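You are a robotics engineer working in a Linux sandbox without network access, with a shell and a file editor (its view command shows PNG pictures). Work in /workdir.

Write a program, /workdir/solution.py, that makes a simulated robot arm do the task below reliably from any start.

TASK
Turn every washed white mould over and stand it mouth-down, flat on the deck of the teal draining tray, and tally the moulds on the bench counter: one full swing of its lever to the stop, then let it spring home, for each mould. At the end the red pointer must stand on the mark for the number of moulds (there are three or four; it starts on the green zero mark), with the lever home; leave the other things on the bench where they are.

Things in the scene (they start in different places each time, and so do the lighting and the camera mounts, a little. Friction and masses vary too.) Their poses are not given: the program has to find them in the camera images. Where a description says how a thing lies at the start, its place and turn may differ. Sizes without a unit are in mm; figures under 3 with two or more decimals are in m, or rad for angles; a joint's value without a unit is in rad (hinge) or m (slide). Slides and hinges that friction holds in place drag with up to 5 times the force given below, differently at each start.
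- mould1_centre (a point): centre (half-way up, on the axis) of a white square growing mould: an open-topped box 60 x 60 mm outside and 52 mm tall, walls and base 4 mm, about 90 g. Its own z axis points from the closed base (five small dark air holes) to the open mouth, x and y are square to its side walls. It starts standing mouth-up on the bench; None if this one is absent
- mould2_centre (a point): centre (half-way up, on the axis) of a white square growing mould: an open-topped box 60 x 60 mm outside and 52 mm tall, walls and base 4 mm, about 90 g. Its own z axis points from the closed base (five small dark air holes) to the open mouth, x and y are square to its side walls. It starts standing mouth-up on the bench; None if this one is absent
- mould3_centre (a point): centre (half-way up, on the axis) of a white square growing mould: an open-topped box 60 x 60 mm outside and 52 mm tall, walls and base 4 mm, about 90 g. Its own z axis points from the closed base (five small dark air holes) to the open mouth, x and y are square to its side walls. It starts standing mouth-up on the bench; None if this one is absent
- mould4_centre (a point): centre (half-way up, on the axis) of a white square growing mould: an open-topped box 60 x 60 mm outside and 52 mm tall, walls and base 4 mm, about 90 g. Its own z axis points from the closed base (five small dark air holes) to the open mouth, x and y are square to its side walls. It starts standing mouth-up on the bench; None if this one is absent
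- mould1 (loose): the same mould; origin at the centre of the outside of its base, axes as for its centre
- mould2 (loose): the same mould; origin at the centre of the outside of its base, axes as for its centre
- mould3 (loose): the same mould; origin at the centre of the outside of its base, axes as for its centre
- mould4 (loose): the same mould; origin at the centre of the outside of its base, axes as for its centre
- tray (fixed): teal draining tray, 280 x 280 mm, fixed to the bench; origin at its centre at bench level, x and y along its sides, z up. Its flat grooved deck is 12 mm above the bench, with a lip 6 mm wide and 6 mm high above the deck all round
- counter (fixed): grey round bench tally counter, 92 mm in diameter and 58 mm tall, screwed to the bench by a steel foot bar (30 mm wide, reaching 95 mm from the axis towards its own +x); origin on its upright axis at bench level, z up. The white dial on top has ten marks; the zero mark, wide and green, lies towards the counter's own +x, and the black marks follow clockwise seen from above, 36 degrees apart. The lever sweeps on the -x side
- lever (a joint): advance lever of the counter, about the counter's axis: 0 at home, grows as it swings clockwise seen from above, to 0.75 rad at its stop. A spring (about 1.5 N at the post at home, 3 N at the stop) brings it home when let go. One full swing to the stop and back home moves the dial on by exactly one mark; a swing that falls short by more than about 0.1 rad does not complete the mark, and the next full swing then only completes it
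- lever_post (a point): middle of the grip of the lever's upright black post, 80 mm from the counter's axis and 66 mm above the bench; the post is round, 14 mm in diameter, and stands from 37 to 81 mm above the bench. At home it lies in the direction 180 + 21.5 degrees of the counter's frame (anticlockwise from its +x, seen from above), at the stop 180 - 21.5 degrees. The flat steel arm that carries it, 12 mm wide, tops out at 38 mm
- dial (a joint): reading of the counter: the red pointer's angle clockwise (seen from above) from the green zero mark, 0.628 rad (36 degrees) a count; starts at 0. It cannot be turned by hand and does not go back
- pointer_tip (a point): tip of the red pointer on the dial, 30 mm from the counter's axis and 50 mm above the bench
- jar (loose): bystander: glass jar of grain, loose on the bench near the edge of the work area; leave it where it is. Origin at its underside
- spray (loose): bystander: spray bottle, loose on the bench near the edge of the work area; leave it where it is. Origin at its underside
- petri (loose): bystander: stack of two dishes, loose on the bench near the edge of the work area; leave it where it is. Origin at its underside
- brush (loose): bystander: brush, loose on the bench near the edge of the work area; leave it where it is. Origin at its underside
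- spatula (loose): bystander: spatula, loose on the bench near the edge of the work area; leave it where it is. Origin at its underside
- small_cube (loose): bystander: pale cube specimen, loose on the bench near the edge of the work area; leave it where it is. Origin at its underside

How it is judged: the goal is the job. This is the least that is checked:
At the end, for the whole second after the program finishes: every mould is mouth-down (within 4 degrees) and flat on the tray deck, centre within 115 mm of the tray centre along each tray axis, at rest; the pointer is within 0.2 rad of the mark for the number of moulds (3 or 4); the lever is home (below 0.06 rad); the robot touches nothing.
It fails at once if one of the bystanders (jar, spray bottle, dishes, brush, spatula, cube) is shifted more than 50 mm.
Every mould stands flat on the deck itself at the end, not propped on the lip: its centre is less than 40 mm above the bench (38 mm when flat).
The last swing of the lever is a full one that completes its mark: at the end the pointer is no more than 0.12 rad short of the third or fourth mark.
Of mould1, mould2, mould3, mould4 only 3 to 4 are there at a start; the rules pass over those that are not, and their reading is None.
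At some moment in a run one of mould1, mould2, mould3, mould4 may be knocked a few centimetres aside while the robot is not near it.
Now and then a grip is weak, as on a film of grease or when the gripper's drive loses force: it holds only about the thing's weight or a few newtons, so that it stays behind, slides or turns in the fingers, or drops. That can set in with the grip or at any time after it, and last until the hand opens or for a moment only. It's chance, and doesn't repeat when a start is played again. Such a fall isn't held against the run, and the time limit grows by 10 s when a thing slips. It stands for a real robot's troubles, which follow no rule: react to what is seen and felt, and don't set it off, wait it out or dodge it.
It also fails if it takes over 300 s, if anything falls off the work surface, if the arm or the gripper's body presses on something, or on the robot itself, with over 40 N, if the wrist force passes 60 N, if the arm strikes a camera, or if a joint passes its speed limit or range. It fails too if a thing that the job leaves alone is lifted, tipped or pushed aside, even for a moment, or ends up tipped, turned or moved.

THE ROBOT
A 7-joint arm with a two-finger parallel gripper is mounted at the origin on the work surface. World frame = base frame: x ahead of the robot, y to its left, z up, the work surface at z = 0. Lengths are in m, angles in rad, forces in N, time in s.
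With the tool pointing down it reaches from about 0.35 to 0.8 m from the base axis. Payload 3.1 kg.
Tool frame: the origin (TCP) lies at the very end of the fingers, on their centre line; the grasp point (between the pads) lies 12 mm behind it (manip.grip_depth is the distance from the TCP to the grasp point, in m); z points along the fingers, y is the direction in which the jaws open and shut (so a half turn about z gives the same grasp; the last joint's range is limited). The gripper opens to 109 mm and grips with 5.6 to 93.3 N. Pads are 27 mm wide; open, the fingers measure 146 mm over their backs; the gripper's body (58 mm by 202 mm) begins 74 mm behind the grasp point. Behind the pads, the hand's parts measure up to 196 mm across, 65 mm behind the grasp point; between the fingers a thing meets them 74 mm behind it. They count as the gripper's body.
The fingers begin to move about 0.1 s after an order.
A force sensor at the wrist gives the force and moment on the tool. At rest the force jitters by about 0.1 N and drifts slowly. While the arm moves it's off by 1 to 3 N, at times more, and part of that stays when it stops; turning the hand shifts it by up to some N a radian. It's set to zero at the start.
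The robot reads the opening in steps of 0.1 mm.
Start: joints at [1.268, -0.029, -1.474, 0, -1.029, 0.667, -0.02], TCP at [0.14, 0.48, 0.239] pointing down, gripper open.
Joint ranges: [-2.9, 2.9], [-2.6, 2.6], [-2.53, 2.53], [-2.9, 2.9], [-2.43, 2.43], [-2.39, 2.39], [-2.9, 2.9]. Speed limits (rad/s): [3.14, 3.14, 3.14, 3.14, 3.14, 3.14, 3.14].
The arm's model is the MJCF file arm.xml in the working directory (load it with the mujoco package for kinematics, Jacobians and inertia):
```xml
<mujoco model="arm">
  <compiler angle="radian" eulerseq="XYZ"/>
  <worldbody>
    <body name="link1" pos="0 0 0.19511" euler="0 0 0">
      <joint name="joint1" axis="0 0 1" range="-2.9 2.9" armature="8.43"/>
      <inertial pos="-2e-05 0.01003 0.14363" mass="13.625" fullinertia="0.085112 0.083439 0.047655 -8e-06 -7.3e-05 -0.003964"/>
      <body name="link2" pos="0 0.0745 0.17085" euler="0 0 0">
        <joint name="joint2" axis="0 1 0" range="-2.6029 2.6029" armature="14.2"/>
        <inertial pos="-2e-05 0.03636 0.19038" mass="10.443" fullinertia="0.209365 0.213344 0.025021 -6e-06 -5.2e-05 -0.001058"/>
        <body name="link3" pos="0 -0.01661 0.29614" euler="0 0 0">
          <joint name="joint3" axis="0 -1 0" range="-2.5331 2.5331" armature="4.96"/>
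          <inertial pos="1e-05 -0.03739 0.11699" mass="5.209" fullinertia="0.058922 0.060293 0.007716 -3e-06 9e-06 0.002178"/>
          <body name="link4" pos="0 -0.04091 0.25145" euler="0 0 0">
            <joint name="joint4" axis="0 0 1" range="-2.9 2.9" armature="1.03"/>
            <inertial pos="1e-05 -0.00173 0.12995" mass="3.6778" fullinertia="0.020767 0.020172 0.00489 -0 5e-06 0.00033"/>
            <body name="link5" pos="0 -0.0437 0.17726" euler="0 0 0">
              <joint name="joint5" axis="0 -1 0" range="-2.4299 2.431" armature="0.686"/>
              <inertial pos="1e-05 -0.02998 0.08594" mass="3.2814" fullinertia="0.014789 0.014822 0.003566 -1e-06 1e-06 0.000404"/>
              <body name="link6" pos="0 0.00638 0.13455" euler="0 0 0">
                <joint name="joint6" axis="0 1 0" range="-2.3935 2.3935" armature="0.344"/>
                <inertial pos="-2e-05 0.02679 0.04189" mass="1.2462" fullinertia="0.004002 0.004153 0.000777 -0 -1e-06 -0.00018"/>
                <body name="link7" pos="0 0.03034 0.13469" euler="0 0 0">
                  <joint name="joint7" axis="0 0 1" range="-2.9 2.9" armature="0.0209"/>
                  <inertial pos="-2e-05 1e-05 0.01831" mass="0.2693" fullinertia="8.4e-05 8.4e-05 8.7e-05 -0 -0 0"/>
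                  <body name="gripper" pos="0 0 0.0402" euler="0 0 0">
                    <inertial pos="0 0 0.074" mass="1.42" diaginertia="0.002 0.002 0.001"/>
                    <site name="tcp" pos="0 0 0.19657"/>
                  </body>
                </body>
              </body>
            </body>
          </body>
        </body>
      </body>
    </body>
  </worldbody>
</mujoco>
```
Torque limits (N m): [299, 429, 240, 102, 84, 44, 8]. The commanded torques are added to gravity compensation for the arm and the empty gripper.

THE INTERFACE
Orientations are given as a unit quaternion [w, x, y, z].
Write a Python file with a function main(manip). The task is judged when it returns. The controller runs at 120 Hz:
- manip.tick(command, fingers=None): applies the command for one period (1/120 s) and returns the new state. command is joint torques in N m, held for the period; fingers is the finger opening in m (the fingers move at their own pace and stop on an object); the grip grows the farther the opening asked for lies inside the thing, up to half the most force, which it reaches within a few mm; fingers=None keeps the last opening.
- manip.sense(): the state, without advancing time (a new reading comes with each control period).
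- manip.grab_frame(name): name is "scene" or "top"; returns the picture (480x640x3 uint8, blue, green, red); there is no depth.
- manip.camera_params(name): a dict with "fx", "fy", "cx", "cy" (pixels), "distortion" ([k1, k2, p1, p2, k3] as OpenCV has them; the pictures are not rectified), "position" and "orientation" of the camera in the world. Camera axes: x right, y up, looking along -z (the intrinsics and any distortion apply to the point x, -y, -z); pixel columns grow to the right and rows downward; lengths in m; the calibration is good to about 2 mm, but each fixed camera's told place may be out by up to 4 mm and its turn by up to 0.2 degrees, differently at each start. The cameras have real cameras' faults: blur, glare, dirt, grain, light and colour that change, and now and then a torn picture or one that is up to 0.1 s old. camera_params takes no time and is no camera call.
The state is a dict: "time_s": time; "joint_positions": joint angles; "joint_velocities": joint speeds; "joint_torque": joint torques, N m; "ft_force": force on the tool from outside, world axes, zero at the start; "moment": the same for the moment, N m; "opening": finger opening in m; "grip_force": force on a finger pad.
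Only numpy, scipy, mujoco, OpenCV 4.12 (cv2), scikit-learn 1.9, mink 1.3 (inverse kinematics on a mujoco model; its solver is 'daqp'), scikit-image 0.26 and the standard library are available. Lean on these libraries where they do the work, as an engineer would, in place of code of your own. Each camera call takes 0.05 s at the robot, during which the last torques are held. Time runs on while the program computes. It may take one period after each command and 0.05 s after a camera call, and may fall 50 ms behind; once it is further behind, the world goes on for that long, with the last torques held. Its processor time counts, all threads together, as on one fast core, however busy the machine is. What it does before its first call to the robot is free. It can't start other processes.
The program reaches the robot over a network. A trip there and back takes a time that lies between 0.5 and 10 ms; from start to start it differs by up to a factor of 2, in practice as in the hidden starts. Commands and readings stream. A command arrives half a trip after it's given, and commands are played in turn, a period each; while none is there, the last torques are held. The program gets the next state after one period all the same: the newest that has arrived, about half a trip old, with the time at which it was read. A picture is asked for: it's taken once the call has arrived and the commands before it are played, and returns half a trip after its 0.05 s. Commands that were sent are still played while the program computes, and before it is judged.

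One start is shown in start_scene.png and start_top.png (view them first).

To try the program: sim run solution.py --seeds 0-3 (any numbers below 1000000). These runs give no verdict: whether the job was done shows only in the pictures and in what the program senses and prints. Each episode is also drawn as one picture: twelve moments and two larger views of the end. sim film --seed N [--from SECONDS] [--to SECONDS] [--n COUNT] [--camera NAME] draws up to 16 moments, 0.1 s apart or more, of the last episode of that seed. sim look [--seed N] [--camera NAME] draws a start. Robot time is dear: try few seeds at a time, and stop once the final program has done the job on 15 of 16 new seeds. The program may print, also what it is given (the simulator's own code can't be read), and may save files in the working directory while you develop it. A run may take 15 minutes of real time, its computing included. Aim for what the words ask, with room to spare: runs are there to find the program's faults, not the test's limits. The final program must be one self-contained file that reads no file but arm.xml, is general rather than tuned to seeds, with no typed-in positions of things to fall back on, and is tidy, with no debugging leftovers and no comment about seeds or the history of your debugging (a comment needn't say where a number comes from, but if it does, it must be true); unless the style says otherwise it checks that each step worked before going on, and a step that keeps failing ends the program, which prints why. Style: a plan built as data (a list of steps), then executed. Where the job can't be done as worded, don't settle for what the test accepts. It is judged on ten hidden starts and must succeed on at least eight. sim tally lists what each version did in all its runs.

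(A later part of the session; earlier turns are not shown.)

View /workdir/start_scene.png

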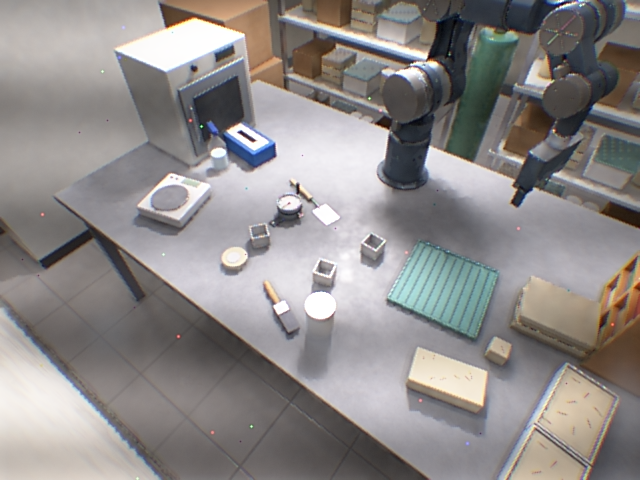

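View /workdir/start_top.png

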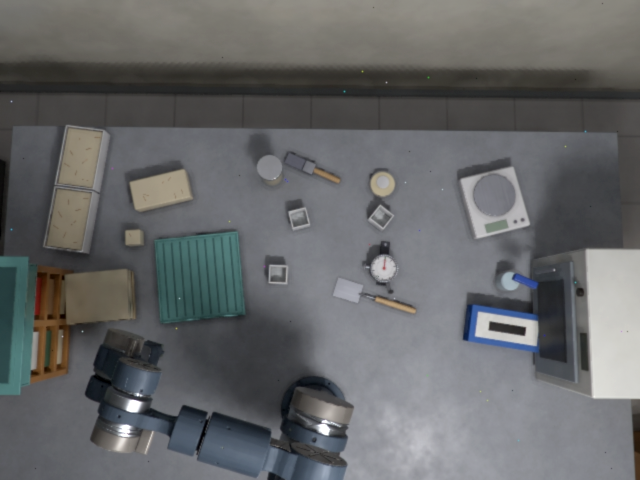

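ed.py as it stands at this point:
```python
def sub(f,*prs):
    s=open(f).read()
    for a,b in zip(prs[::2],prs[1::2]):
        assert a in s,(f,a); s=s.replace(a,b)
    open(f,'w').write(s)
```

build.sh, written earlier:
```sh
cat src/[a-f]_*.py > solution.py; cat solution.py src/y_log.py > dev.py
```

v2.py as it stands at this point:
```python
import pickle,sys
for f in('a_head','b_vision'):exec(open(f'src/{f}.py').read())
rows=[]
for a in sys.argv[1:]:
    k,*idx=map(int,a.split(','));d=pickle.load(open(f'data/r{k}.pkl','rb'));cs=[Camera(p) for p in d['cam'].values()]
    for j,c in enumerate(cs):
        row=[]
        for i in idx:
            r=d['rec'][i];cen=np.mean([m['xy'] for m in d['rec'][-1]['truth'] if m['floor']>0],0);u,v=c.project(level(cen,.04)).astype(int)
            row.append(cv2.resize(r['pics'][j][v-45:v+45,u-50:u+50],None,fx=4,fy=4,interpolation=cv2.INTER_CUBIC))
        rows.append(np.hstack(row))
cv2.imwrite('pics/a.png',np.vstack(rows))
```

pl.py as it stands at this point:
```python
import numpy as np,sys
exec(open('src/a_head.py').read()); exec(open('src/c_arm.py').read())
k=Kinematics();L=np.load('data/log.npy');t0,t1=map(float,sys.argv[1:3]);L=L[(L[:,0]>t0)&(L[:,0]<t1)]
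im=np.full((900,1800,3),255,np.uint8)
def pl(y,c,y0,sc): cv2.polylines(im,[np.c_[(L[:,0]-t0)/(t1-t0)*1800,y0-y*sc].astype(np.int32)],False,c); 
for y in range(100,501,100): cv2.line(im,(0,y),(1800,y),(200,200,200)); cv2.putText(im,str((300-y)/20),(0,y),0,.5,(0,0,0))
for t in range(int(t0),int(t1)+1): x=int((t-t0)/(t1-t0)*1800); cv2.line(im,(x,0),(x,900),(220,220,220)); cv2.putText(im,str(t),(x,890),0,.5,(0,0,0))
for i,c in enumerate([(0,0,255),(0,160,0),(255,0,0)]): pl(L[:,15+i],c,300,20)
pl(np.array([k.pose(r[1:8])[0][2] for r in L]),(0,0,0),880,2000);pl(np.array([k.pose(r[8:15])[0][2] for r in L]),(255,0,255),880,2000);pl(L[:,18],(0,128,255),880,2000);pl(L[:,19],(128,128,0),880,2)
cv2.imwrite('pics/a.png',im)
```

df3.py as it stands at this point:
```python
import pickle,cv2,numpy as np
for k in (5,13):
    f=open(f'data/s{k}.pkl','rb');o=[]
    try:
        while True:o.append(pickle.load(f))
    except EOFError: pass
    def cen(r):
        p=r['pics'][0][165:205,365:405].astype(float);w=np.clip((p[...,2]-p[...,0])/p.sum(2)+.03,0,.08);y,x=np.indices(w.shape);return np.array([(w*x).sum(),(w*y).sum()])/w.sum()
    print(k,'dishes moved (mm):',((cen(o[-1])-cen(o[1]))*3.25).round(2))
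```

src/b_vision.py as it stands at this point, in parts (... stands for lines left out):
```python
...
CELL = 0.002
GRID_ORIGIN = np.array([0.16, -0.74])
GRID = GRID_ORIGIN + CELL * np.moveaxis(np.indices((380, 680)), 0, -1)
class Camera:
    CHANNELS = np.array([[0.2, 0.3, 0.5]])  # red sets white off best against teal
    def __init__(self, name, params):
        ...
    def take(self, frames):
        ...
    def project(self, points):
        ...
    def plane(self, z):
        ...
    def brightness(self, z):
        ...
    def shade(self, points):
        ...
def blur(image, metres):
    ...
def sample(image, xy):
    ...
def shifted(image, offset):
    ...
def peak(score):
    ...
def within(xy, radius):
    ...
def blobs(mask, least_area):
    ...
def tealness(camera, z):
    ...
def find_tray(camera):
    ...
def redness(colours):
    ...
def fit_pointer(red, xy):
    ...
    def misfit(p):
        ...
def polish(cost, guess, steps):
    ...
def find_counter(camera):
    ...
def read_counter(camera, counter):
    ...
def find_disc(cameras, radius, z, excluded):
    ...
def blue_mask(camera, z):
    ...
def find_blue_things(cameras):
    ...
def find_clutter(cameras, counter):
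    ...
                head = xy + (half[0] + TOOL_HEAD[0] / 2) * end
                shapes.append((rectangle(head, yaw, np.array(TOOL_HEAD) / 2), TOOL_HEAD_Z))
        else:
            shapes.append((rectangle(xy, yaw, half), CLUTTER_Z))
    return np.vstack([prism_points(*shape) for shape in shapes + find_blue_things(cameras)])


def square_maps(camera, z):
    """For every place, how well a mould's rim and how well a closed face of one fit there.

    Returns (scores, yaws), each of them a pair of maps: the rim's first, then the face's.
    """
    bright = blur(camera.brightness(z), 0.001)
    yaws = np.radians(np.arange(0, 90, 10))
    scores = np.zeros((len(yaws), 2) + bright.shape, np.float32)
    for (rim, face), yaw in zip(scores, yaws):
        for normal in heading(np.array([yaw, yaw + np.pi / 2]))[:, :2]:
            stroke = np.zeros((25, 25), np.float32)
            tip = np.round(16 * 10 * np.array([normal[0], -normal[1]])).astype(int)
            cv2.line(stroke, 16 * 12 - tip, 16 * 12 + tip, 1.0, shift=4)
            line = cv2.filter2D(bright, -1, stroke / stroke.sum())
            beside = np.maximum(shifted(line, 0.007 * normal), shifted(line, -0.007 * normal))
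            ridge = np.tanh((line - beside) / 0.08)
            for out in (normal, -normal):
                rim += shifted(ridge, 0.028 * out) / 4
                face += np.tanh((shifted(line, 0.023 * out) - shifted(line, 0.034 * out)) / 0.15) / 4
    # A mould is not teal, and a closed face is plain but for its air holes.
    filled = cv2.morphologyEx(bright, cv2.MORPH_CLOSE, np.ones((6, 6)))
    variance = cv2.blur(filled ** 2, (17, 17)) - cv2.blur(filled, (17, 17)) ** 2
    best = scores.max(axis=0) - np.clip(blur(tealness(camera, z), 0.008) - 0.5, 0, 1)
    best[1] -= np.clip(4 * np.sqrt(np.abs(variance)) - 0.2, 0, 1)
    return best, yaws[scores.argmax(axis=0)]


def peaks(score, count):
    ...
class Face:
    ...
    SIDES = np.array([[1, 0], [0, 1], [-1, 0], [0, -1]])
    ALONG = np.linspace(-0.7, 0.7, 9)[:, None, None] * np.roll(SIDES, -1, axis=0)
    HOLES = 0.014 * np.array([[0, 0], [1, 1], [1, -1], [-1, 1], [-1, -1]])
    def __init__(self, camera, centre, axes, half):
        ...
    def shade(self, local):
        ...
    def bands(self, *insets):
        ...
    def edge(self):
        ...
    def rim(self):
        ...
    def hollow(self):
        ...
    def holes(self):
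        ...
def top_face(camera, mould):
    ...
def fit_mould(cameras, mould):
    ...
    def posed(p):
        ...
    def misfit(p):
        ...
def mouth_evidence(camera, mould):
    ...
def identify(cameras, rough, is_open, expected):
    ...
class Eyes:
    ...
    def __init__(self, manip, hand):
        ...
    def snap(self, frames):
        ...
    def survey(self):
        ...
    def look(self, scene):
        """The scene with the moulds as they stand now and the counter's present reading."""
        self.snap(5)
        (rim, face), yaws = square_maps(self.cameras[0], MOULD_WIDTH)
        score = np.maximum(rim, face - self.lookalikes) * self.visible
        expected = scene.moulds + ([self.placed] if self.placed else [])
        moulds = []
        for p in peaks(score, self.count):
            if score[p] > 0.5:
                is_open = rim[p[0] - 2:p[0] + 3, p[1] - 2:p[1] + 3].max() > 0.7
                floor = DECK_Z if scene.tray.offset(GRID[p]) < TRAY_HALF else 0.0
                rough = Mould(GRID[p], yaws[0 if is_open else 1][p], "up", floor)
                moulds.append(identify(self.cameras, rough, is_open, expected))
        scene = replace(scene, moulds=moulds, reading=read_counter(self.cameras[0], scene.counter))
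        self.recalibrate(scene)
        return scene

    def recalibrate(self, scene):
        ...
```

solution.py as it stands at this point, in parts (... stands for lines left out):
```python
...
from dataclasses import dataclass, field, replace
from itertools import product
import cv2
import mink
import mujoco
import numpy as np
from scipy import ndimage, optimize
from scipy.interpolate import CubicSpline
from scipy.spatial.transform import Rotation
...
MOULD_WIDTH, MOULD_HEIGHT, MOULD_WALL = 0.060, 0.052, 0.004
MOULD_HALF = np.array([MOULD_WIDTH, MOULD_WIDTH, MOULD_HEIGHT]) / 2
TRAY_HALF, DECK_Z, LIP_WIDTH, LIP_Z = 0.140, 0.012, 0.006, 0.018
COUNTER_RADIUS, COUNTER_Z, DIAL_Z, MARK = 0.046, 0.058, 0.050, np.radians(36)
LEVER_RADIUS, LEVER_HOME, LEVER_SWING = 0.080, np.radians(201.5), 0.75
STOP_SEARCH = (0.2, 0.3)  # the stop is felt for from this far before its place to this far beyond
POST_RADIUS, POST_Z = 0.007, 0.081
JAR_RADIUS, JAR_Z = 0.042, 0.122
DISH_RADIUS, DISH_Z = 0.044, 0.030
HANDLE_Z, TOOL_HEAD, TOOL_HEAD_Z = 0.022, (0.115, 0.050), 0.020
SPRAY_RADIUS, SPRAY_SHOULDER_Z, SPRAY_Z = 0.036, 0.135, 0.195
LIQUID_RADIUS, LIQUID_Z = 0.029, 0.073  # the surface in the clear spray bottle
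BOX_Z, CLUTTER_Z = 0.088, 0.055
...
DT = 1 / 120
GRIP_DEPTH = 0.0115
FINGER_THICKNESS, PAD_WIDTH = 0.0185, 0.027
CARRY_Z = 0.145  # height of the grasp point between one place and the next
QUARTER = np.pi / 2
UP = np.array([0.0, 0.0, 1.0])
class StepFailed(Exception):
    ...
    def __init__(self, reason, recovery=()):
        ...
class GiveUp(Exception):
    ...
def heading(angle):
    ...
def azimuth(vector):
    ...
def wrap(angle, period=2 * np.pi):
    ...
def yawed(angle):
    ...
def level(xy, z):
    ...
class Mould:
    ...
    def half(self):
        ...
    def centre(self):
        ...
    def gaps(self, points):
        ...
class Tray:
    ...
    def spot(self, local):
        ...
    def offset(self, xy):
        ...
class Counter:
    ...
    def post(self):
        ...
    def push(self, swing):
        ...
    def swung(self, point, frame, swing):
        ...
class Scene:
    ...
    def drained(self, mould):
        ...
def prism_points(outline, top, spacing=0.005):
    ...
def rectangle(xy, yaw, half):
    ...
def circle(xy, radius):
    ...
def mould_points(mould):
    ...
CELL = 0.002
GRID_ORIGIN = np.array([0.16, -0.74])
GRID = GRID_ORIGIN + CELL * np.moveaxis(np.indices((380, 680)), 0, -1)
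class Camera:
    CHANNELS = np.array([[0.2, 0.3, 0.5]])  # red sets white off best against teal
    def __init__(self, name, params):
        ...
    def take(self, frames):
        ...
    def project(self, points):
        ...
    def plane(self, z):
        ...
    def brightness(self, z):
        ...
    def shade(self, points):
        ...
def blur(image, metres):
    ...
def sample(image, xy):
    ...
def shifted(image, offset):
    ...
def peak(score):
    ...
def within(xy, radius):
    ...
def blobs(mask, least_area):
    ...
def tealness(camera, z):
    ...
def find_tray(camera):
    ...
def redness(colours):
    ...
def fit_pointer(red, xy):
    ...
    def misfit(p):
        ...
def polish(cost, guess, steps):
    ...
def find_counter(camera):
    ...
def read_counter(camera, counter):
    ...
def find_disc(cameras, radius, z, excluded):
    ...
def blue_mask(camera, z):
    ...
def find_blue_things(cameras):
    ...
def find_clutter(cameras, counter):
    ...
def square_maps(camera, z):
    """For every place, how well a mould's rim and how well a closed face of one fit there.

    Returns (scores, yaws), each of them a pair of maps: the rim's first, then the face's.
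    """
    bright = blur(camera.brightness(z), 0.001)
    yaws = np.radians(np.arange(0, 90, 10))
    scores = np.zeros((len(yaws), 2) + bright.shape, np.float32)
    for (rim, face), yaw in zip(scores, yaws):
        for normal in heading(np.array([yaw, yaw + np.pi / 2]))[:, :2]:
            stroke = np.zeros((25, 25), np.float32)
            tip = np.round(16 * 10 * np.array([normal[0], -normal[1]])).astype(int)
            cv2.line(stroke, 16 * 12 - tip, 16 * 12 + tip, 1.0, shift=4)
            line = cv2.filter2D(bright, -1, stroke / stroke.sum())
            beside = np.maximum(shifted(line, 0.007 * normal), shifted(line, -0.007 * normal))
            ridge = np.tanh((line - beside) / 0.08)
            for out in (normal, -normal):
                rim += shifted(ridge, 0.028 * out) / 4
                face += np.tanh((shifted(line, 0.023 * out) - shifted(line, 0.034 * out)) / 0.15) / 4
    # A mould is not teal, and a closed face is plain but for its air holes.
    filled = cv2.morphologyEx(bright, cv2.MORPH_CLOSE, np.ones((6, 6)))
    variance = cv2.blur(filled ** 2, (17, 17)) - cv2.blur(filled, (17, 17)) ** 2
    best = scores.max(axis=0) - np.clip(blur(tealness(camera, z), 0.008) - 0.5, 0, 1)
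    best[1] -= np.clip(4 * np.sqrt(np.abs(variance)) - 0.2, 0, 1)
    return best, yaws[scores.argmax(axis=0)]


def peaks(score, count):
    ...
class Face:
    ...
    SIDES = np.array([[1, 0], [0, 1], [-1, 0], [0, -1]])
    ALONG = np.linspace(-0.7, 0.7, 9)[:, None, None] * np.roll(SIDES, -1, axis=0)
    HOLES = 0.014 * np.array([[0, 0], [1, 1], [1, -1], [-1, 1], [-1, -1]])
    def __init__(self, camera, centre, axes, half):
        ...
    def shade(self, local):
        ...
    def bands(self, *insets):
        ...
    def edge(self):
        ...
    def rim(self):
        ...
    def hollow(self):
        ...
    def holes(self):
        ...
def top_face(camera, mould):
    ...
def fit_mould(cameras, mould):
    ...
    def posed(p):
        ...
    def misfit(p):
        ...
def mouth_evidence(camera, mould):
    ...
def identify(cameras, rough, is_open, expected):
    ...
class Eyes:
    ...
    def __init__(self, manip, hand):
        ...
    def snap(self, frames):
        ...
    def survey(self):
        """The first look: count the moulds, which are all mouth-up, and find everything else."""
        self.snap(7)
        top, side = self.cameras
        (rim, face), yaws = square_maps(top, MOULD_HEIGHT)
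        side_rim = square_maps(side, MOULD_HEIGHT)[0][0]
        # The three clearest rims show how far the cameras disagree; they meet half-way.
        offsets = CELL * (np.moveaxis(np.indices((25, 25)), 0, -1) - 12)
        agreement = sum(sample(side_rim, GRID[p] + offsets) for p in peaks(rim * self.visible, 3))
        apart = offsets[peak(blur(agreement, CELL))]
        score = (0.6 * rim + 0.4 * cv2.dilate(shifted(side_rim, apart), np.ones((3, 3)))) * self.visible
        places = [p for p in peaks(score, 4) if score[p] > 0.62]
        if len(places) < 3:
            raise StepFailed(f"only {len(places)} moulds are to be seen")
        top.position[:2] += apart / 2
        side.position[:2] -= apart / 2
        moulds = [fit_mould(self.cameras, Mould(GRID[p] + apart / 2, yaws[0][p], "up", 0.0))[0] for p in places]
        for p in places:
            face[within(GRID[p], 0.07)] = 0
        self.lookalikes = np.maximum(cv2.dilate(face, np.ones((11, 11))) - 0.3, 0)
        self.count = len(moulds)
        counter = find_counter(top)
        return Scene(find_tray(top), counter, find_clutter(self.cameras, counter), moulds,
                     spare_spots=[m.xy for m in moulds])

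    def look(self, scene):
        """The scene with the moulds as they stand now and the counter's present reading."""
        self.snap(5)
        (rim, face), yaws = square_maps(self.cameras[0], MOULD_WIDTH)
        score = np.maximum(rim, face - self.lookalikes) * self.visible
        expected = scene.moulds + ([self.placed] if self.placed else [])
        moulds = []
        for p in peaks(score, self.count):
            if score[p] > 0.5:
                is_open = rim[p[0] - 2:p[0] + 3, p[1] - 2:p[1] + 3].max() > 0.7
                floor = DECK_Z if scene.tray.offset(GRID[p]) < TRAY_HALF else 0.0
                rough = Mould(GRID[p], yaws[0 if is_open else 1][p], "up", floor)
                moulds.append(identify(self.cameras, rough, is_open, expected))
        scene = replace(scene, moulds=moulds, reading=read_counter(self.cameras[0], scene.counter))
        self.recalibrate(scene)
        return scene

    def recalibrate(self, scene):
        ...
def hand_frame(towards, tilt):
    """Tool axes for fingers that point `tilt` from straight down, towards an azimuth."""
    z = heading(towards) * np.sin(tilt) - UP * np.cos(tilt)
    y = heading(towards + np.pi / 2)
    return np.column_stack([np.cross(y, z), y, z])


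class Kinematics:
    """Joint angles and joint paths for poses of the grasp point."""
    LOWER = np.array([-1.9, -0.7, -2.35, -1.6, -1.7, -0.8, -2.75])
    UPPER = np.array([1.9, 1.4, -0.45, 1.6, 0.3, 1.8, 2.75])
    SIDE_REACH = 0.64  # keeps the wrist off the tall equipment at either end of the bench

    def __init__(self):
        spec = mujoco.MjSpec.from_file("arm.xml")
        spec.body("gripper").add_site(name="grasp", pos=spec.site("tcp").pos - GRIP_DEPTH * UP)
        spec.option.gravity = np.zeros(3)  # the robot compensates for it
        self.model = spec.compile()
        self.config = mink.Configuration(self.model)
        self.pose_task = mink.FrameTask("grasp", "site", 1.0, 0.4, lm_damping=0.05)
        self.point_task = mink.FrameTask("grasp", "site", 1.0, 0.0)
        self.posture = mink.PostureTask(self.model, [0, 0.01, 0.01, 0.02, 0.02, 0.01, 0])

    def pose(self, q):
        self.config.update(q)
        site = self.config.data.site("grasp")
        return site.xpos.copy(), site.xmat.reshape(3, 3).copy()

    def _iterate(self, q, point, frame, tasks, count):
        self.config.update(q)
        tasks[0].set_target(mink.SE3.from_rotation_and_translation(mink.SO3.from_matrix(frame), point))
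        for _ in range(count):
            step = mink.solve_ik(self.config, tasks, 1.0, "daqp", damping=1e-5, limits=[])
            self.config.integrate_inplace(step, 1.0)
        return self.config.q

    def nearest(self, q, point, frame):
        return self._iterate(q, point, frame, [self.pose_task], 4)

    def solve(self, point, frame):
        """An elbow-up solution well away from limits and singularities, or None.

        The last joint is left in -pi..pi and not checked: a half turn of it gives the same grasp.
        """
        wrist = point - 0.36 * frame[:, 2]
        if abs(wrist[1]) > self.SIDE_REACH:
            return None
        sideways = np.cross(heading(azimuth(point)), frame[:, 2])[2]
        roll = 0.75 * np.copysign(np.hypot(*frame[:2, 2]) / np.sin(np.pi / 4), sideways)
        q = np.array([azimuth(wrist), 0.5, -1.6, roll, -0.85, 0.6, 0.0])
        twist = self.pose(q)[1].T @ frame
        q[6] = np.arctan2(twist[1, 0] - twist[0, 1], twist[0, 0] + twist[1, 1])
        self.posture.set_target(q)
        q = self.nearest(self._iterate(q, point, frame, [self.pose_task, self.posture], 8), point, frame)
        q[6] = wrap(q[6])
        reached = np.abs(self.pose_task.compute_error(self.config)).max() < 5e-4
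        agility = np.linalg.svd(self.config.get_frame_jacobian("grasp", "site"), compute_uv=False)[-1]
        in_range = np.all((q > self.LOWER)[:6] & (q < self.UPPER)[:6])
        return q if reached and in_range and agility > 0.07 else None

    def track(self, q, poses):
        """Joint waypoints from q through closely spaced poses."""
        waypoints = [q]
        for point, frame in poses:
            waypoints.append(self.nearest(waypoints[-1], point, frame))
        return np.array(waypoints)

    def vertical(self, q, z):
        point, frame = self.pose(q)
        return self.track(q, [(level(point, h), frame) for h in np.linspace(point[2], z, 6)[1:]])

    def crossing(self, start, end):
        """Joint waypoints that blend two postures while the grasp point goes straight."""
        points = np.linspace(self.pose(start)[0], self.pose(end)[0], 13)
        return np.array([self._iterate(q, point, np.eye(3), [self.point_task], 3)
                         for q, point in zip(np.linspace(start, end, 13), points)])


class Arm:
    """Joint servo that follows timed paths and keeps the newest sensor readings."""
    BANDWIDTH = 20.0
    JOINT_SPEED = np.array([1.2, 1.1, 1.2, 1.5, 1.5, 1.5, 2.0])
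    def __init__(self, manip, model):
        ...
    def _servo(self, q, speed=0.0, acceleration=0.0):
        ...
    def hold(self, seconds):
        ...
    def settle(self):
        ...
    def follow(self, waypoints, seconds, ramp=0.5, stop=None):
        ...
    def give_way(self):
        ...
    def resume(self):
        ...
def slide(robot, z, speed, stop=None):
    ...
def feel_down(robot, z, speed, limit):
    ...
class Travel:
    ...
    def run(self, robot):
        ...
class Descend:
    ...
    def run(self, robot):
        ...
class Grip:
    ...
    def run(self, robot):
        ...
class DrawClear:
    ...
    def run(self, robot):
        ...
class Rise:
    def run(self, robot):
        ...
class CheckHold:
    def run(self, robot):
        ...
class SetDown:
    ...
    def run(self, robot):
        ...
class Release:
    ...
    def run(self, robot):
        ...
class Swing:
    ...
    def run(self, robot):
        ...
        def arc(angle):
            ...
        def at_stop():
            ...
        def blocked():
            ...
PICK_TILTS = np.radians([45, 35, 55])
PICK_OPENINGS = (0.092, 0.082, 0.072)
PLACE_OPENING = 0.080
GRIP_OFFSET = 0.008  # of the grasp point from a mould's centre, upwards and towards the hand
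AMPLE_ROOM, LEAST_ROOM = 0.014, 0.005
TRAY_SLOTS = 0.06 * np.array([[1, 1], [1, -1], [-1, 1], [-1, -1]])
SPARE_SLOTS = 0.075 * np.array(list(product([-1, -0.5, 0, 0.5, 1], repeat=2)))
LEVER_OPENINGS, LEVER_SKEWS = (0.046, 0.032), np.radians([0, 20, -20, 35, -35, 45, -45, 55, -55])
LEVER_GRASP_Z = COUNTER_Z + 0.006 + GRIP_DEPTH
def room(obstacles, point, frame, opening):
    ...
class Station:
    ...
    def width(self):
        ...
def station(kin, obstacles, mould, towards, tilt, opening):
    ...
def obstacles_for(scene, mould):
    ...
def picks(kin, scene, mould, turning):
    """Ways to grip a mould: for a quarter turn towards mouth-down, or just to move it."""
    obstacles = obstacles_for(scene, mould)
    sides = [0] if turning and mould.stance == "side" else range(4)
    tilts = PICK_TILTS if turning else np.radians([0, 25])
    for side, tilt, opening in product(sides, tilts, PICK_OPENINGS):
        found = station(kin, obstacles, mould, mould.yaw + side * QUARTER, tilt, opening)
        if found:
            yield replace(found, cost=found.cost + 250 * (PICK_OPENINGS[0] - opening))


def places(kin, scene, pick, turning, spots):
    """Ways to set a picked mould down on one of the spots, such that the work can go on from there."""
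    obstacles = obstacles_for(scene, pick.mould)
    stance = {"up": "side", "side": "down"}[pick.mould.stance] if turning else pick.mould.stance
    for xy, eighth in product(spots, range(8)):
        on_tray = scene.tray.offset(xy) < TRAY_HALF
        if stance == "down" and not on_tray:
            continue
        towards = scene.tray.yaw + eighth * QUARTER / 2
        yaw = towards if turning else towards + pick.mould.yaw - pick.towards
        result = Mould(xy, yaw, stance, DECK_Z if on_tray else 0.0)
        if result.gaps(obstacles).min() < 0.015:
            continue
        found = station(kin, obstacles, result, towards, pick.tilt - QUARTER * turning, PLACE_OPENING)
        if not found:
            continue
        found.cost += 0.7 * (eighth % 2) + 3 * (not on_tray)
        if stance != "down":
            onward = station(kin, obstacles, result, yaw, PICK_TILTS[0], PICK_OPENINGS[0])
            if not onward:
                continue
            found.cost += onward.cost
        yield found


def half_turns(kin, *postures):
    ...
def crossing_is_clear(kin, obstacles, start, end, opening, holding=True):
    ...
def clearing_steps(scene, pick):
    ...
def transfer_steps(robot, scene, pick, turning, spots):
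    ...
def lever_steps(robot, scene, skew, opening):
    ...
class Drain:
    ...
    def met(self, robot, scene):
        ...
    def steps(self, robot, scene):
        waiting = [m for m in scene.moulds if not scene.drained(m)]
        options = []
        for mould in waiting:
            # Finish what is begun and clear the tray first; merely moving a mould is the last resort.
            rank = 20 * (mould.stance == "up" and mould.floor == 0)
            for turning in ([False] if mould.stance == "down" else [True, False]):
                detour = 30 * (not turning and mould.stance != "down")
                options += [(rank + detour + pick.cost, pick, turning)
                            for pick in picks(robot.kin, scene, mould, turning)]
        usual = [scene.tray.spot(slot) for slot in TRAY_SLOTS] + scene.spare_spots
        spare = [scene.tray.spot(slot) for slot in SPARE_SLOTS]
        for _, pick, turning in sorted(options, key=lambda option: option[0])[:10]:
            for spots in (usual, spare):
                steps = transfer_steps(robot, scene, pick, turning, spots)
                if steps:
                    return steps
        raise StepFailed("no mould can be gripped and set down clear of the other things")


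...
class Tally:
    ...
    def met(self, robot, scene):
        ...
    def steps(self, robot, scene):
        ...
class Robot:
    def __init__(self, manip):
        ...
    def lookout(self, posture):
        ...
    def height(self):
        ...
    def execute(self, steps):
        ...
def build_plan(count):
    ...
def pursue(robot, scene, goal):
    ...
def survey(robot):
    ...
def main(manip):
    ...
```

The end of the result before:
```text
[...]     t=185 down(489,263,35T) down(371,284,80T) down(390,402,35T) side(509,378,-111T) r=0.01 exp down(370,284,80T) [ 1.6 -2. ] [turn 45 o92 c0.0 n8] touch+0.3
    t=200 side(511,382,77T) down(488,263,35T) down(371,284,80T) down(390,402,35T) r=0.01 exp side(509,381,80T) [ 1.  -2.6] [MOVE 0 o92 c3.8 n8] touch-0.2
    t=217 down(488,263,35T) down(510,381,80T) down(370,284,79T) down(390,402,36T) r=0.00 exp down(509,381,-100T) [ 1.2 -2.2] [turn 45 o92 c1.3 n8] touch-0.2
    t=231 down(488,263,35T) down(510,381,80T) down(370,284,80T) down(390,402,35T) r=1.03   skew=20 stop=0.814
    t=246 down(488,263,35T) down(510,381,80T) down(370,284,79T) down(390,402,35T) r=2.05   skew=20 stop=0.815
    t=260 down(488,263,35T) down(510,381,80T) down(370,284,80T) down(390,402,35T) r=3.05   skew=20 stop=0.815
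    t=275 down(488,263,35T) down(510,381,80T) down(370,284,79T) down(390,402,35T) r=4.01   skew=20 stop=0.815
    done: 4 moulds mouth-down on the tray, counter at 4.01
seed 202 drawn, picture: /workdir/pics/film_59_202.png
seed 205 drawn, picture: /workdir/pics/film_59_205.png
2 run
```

```bash
cd /workdir; cat > ev2.py <<'E'
import pickle,sys,types
exec(open('solution.py').read())
f=open(f'data/s{sys.argv[1]}.pkl','rb');o=[]
try:
    while True:o.append(pickle.load(f))
except EOFError: pass
par,*recs=o;cur=[recs[0]]
e=Eyes(types.SimpleNamespace(camera_params=lambda n:par[n],grab_frame=lambda n:cur[0]['pics'][n=='scene']),np.array([.14,.48,.39]));sc=e.survey();ims=[]
for i in map(int,sys.argv[2:]):
    r=cur[0]=recs[i];e.snap(3)
    for c,p in zip(e.cameras,r['pos']):c.position=p.copy()
    (rim,face),yaws=square_maps(e.cameras[0],.06);score=np.maximum(rim,face-e.lookalikes)*e.visible
    print(i,[(tuple((GRID[p]*1e3).round().astype(int).tolist()),f'r{rim[p]:.2f} f{face[p]:.2f} l{e.lookalikes[p]:.2f}') for p in peaks(score,6)])
    ims.append(np.vstack([cv2.resize(r['pics'][0][150:320,170:400],None,fx=2.8,fy=2.8,interpolation=cv2.INTER_CUBIC),cv2.resize(r['pics'][1][180:350,250:480],None,fx=2.8,fy=2.8,interpolation=cv2.INTER_CUBIC)]))
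cv2.imwrite('pics/a.png',np.hstack(ims))
E
python ev2.py 18 1 2 9
```

View /workdir/pics/a.png

```text
1 [((522, -198), 'r1.00 f0.21 l0.00'), ((540, -86), 'r1.00 f0.00 l0.00'), ((658, -54), 'r0.99 f0.01 l0.00'), ((698, -12), 'r-0.41 f0.68 l0.00'), ((520, -134), 'r0.11 f0.67 l0.00'), ((538, -34), 'r-0.26 f0.58 l0.00')]
2 [((492, 264), 'r-0.88 f1.00 l0.00'), ((660, -54), 'r1.00 f-0.09 l0.00'), ((542, -88), 'r0.99 f0.15 l0.00'), ((700, -14), 'r-0.41 f0.68 l0.00'), ((540, -36), 'r-0.23 f0.60 l0.00'), ((590, -110), 'r-0.35 f0.56 l0.00')]
9 [((494, 264), 'r-0.50 f1.00 l0.00'), ((672, -46), 'r1.00 f-0.09 l0.00'), ((396, 400), 'r-0.32 f0.99 l0.00'), ((580, 188), 'r0.60 f0.16 l0.00'), ((702, -2), 'r-0.33 f0.66 l0.06'), ((666, -98), 'r-0.24 f0.58 l0.00')]
```

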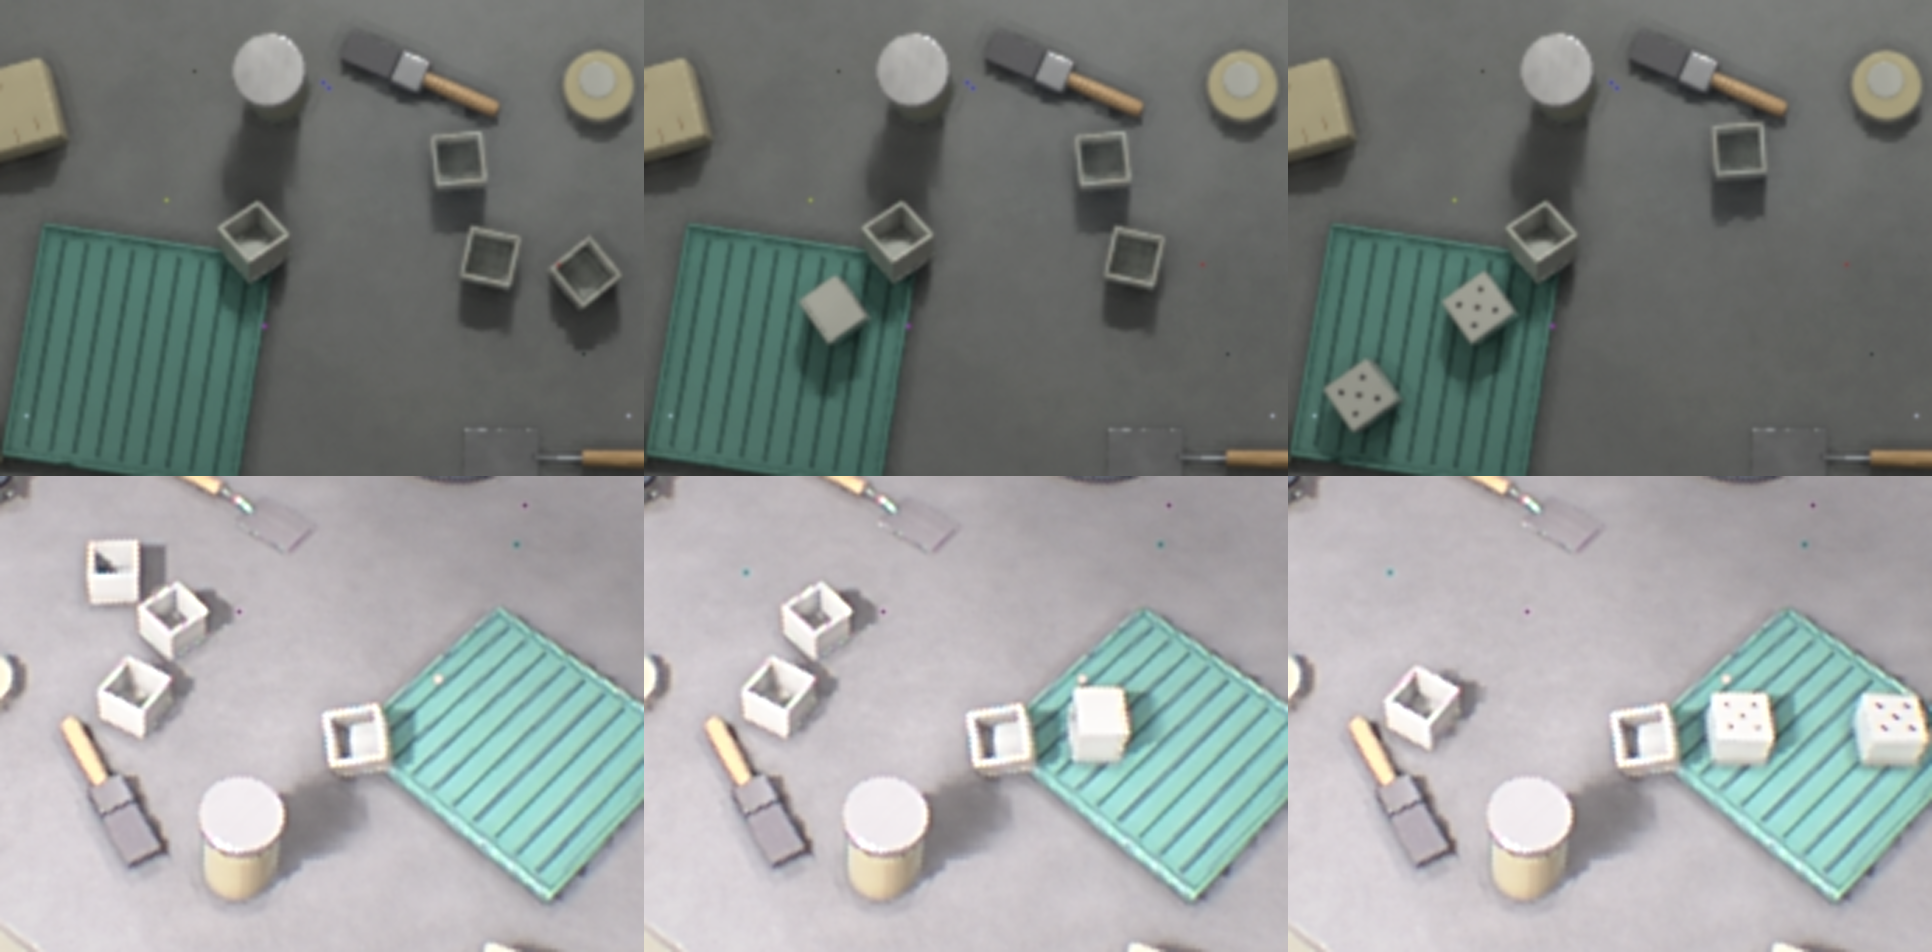

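```bash
cd /workdir; python - <<'E'
from ed import sub
sub('src/b_vision.py','''    # A mould is not teal, and a closed face is plain but for its air holes.
''','''    # A mould is not teal. A closed face is plain but for its air holes, and outshines the ground round it.
''','''    return best, yaws''','''    red = blur(camera.plane(z)[..., 2], 0.008)
    ground = cv2.resize(ndimage.median_filter(red[::10, ::10], 11), red.shape[::-1])
    best[1] -= 0.5 * np.clip(1 - (red - ground) / 0.12, 0, 1)
    return best, yaws''',
'''        for p in places:
            face[within(GRID[p], 0.07)] = 0
''','',
'''        score = np.maximum(rim, face - self.lookalikes) * self.visible
''','''        # The slanting view helps with a mould that stands tilted, and rules out chance patterns.
        side_rim = cv2.dilate(square_maps(self.cameras[1], MOULD_WIDTH)[0][0], np.ones((9, 9)))
        rim = np.where(rim > 0.3, 0.6 * rim + 0.4 * side_rim, rim)
        score = np.maximum(rim, face - self.lookalikes) * self.visible
''',"is_open = rim[p[0] - 2:p[0] + 3, p[1] - 2:p[1] + 3].max() > 0.7","is_open = rim[p] >= score[p]")
sub('src/c_arm.py',"[1.2, 1.1, 1.2, 1.5, 1.5, 1.5, 2.0]","[1.45, 1.3, 1.4, 1.8, 1.8, 1.8, 2.1]")
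s=open('src/e_plan.py').read()
a=s.index("    for side, tilt, opening in product(sides");b=s.index("def places(")
s=s[:a]+'''    for side, tilt in product(sides, tilts):
        found = [station(kin, obstacles, mould, mould.yaw + side * QUARTER, tilt, opening) for opening in PICK_OPENINGS]
        found = [replace(s, cost=s.cost + 250 * (PICK_OPENINGS[0] - s.opening)) for s in found if s]
        if found:
            yield min(found, key=lambda s: s.cost)


'''+s[b:]
a=s.index("        waiting = [m for m");b=s.index('        raise StepFailed("no mould can')
s=s[:a]+'''        slots = [scene.tray.spot(slot) for slot in TRAY_SLOTS]
        anywhere = [slots + scene.spare_spots, [scene.tray.spot(slot) for slot in SPARE_SLOTS]]
        waiting = [m for m in scene.moulds if not scene.drained(m)]
        strays = [m for m in scene.moulds if scene.drained(m) and np.linalg.norm(slots - m.xy, axis=1).min() > 0.015]
        # In order of preference: get on with a mould, make room on the tray, move a mould to a handier place.
        tactics = [([(m, m.stance != "down") for m in waiting], anywhere),
                   ([(m, False) for m in strays], [slots]),
                   ([(m, False) for m in waiting if m.stance != "down"], anywhere)]
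        for moves, spot_lists in tactics:
            options = [(pick.cost + 20 * (m.stance == "up" and m.floor == 0), pick, turning)  # untouched ones last
                       for m, turning in moves for pick in picks(robot.kin, scene, m, turning)]
            for (_, pick, turning), spots in product(sorted(options, key=lambda option: option[0])[:6], spot_lists):
                steps = transfer_steps(robot, scene, pick, turning, spots)
                if steps:
                    return steps
'''+s[b:]
open('src/e_plan.py','w').write(s)
E
sh build.sh; awk 'length>120' solution.py; cat > ev3.py <<'E'
import pickle,sys,types
exec(open('solution.py').read().replace("        expected = scene.moulds","        self.top=[(float(score[p]),GRID[p].round(2)) for p in peaks(score,self.count+1)]\n        expected = scene.moulds"))
for k in sys.argv[1:]:
    f=open(f'data/s{k}.pkl','rb');o=[]
    try:
        while True:o.append(pickle.load(f))
    except EOFError: pass
    par,*recs=o;cur=[recs[0]]
    e=Eyes(types.SimpleNamespace(camera_params=lambda n:par[n],grab_frame=lambda n:cur[0]['pics'][n=='scene']),np.array([.14,.48,.39]));sc=e.survey();lo=[];fa=[];diff=[]
    for i,r in enumerate(recs[1:12]):
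        cur[0]=r
        for c,p in zip(e.cameras,r['pos']):c.position=p.copy()
        sc=e.look(sc);lo.append(e.top[-2][0]);fa.append(e.top[-1])
        for m in sc.moulds:
            if not any(t['stance']==m.stance and np.linalg.norm(t['xy']-m.xy)<.005 for t in r['truth']): diff.append((i+1,m.stance,m.xy.round(3).tolist()))
        if len(sc.moulds)<e.count: diff.append((i+1,'missing'))
    w=max(fa,key=lambda x:x[0]);print(k,'weakest true %.2f'%min(lo),'best false %.2f'%w[0],w[1],diff)
E
export OMP_NUM_THREADS=1; python ev3.py 0 2 3 4 5 > data/e1 & python ev3.py 6 7 8 9 10 > data/e2 & python ev3.py 11 12 13 14 18 19 > data/e3 & python stress.py 5 $(seq 7 13) > data/st2.txt; wait; cat data/e[123] data/st2.txt
```

```text
0 weakest true 0.87 best false 0.51 [0.44 0.53] []
2 weakest true 0.70 best false 0.55 [0.45 0.53] []
3 weakest true 0.95 best false 0.40 [0.72 0.59] []
4 weakest true 0.93 best false 0.40 [0.73 0.59] []
5 weakest true 0.95 best false 0.37 [ 0.5  -0.42] []
6 weakest true 0.91 best false 0.43 [ 0.63 -0.54] []
7 weakest true 0.98 best false 0.51 [ 0.5  -0.45] []
8 weakest true 0.93 best false 0.47 [ 0.35 -0.68] []
9 weakest true 0.75 best false 0.49 [0.73 0.58] []
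10 weakest true 0.97 best false 0.39 [0.65 0.22] []
11 weakest true 0.88 best false 0.37 [0.62 0.41] []
12 weakest true 0.70 best false 0.40 [0.27 0.57] []
13 weakest true 0.95 best false 0.39 [ 0.5  -0.42] []
14 weakest true 0.96 best false 0.56 [0.27 0.57] []
18 weakest true 0.49 best false 0.45 [ 0.73 -0.03] [(1, 'up', [0.577, 0.195]), (2, 'missing'), (3, 'missing'), (4, 'missing'), (5, 'missing'), (6, 'missing'), (7, 'up', [0.576, 0.19]), (8, 'up', [0.577, 0.191]), (9, 'up', [0.577, 0.19])]
19 weakest true 0.98 best false 0.46 [0.31 0.17] []
7 4 8 tmax0.6 c0.0 tttt!!tttt
7 4 8 tmax0.6 c1.5 !!tttttttt
8 4 8 tmax0.7 c1.1 tttt!t!ttt
8 4 7 tmax0.5 c1.1 !tt!ttttt
9 3 5 tmax0.6 c1.5 ttt!t!M
9 3 5 tmax0.5 c0.9 ttt!t!t
10 4 7 tmax0.6 c1.5 t!tt!tMtt
10 4 8 tmax0.6 c1.9 t!tttt!Mtt
11 4 8 tmax0.5 c1.5 tt!!ttttMt
11 4 8 tmax0.8 c0.9 ttt!!ttttt
12 3 5 tmax0.6 c0.2 tttt!t
12 3 5 tmax0.5 c3.7 ttt!t!t
13 4 7 tmax0.7 c2.3 tt!M!tttt
13 4 8 tmax0.5 c1.5 !tttt!ttMt
```

```bash
cd /workdir; python - <<'E'
from ed import sub
sub('src/b_vision.py','''        # The slanting view helps with a mould that stands tilted, and rules out chance patterns.
        side_rim = cv2.dilate(square_maps(self.cameras[1], MOULD_WIDTH)[0][0], np.ones((9, 9)))
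        rim = np.where(rim > 0.3, 0.6 * rim + 0.4 * side_rim, rim)
''','',"def square_maps(camera, z):","def square_maps(camera, z, play=0):",
'''    Returns (scores, yaws), each''','''    The rim's sides may be out of place by `play` cells, as on a mould that stands tilted.
    Returns (scores, yaws), each''',
"ridge = np.tanh((line - beside) / 0.08)","ridge = cv2.dilate(np.tanh((line - beside) / 0.08), np.ones((2 * play + 1,) * 2))",
"square_maps(self.cameras[0], MOULD_WIDTH)","square_maps(self.cameras[0], MOULD_WIDTH, play=1)")
E
sh build.sh; export OMP_NUM_THREADS=1; python ev3.py 0 2 3 4 > data/e1 & python ev3.py 5 6 7 8 > data/e2 & python ev3.py 9 10 11 12 > data/e3 & python ev3.py 13 14 18 19 > data/e4; wait; cat data/e[1234]
```

```text
0 weakest true 0.91 best false 0.51 [0.44 0.53] []
2 weakest true 0.70 best false 0.55 [0.45 0.53] []
3 weakest true 0.95 best false 0.48 [ 0.47 -0.69] []
4 weakest true 0.93 best false 0.67 [ 0.77 -0.01] []
5 weakest true 0.96 best false 0.48 [ 0.5  -0.42] []
6 weakest true 0.92 best false 0.44 [ 0.52 -0.14] []
7 weakest true 0.99 best false 0.66 [ 0.5  -0.45] []
8 weakest true 0.99 best false 0.53 [0.6  0.03] []
9 weakest true 0.85 best false 0.49 [0.73 0.58] []
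10 weakest true 0.98 best false 0.49 [0.73 0.01] []
11 weakest true 0.99 best false 0.49 [ 0.64 -0.66] []
12 weakest true 0.70 best false 0.67 [ 0.77 -0.01] []
13 weakest true 0.96 best false 0.47 [ 0.5  -0.42] []
14 weakest true 0.96 best false 0.58 [ 0.47 -0.53] []
18 weakest true 0.99 best false 0.64 [ 0.73 -0.03] [(1, 'up', [0.574, 0.192]), (2, 'up', [0.576, 0.192]), (3, 'up', [0.579, 0.193]), (4, 'up', [0.579, 0.193]), (5, 'up', [0.58, 0.193]), (6, 'up', [0.576, 0.19]), (7, 'up', [0.58, 0.193]), (8, 'up', [0.577, 0.191]), (9, 'up', [0.577, 0.19])]
19 weakest true 0.99 best false 0.58 [0.54 0.16] []
```

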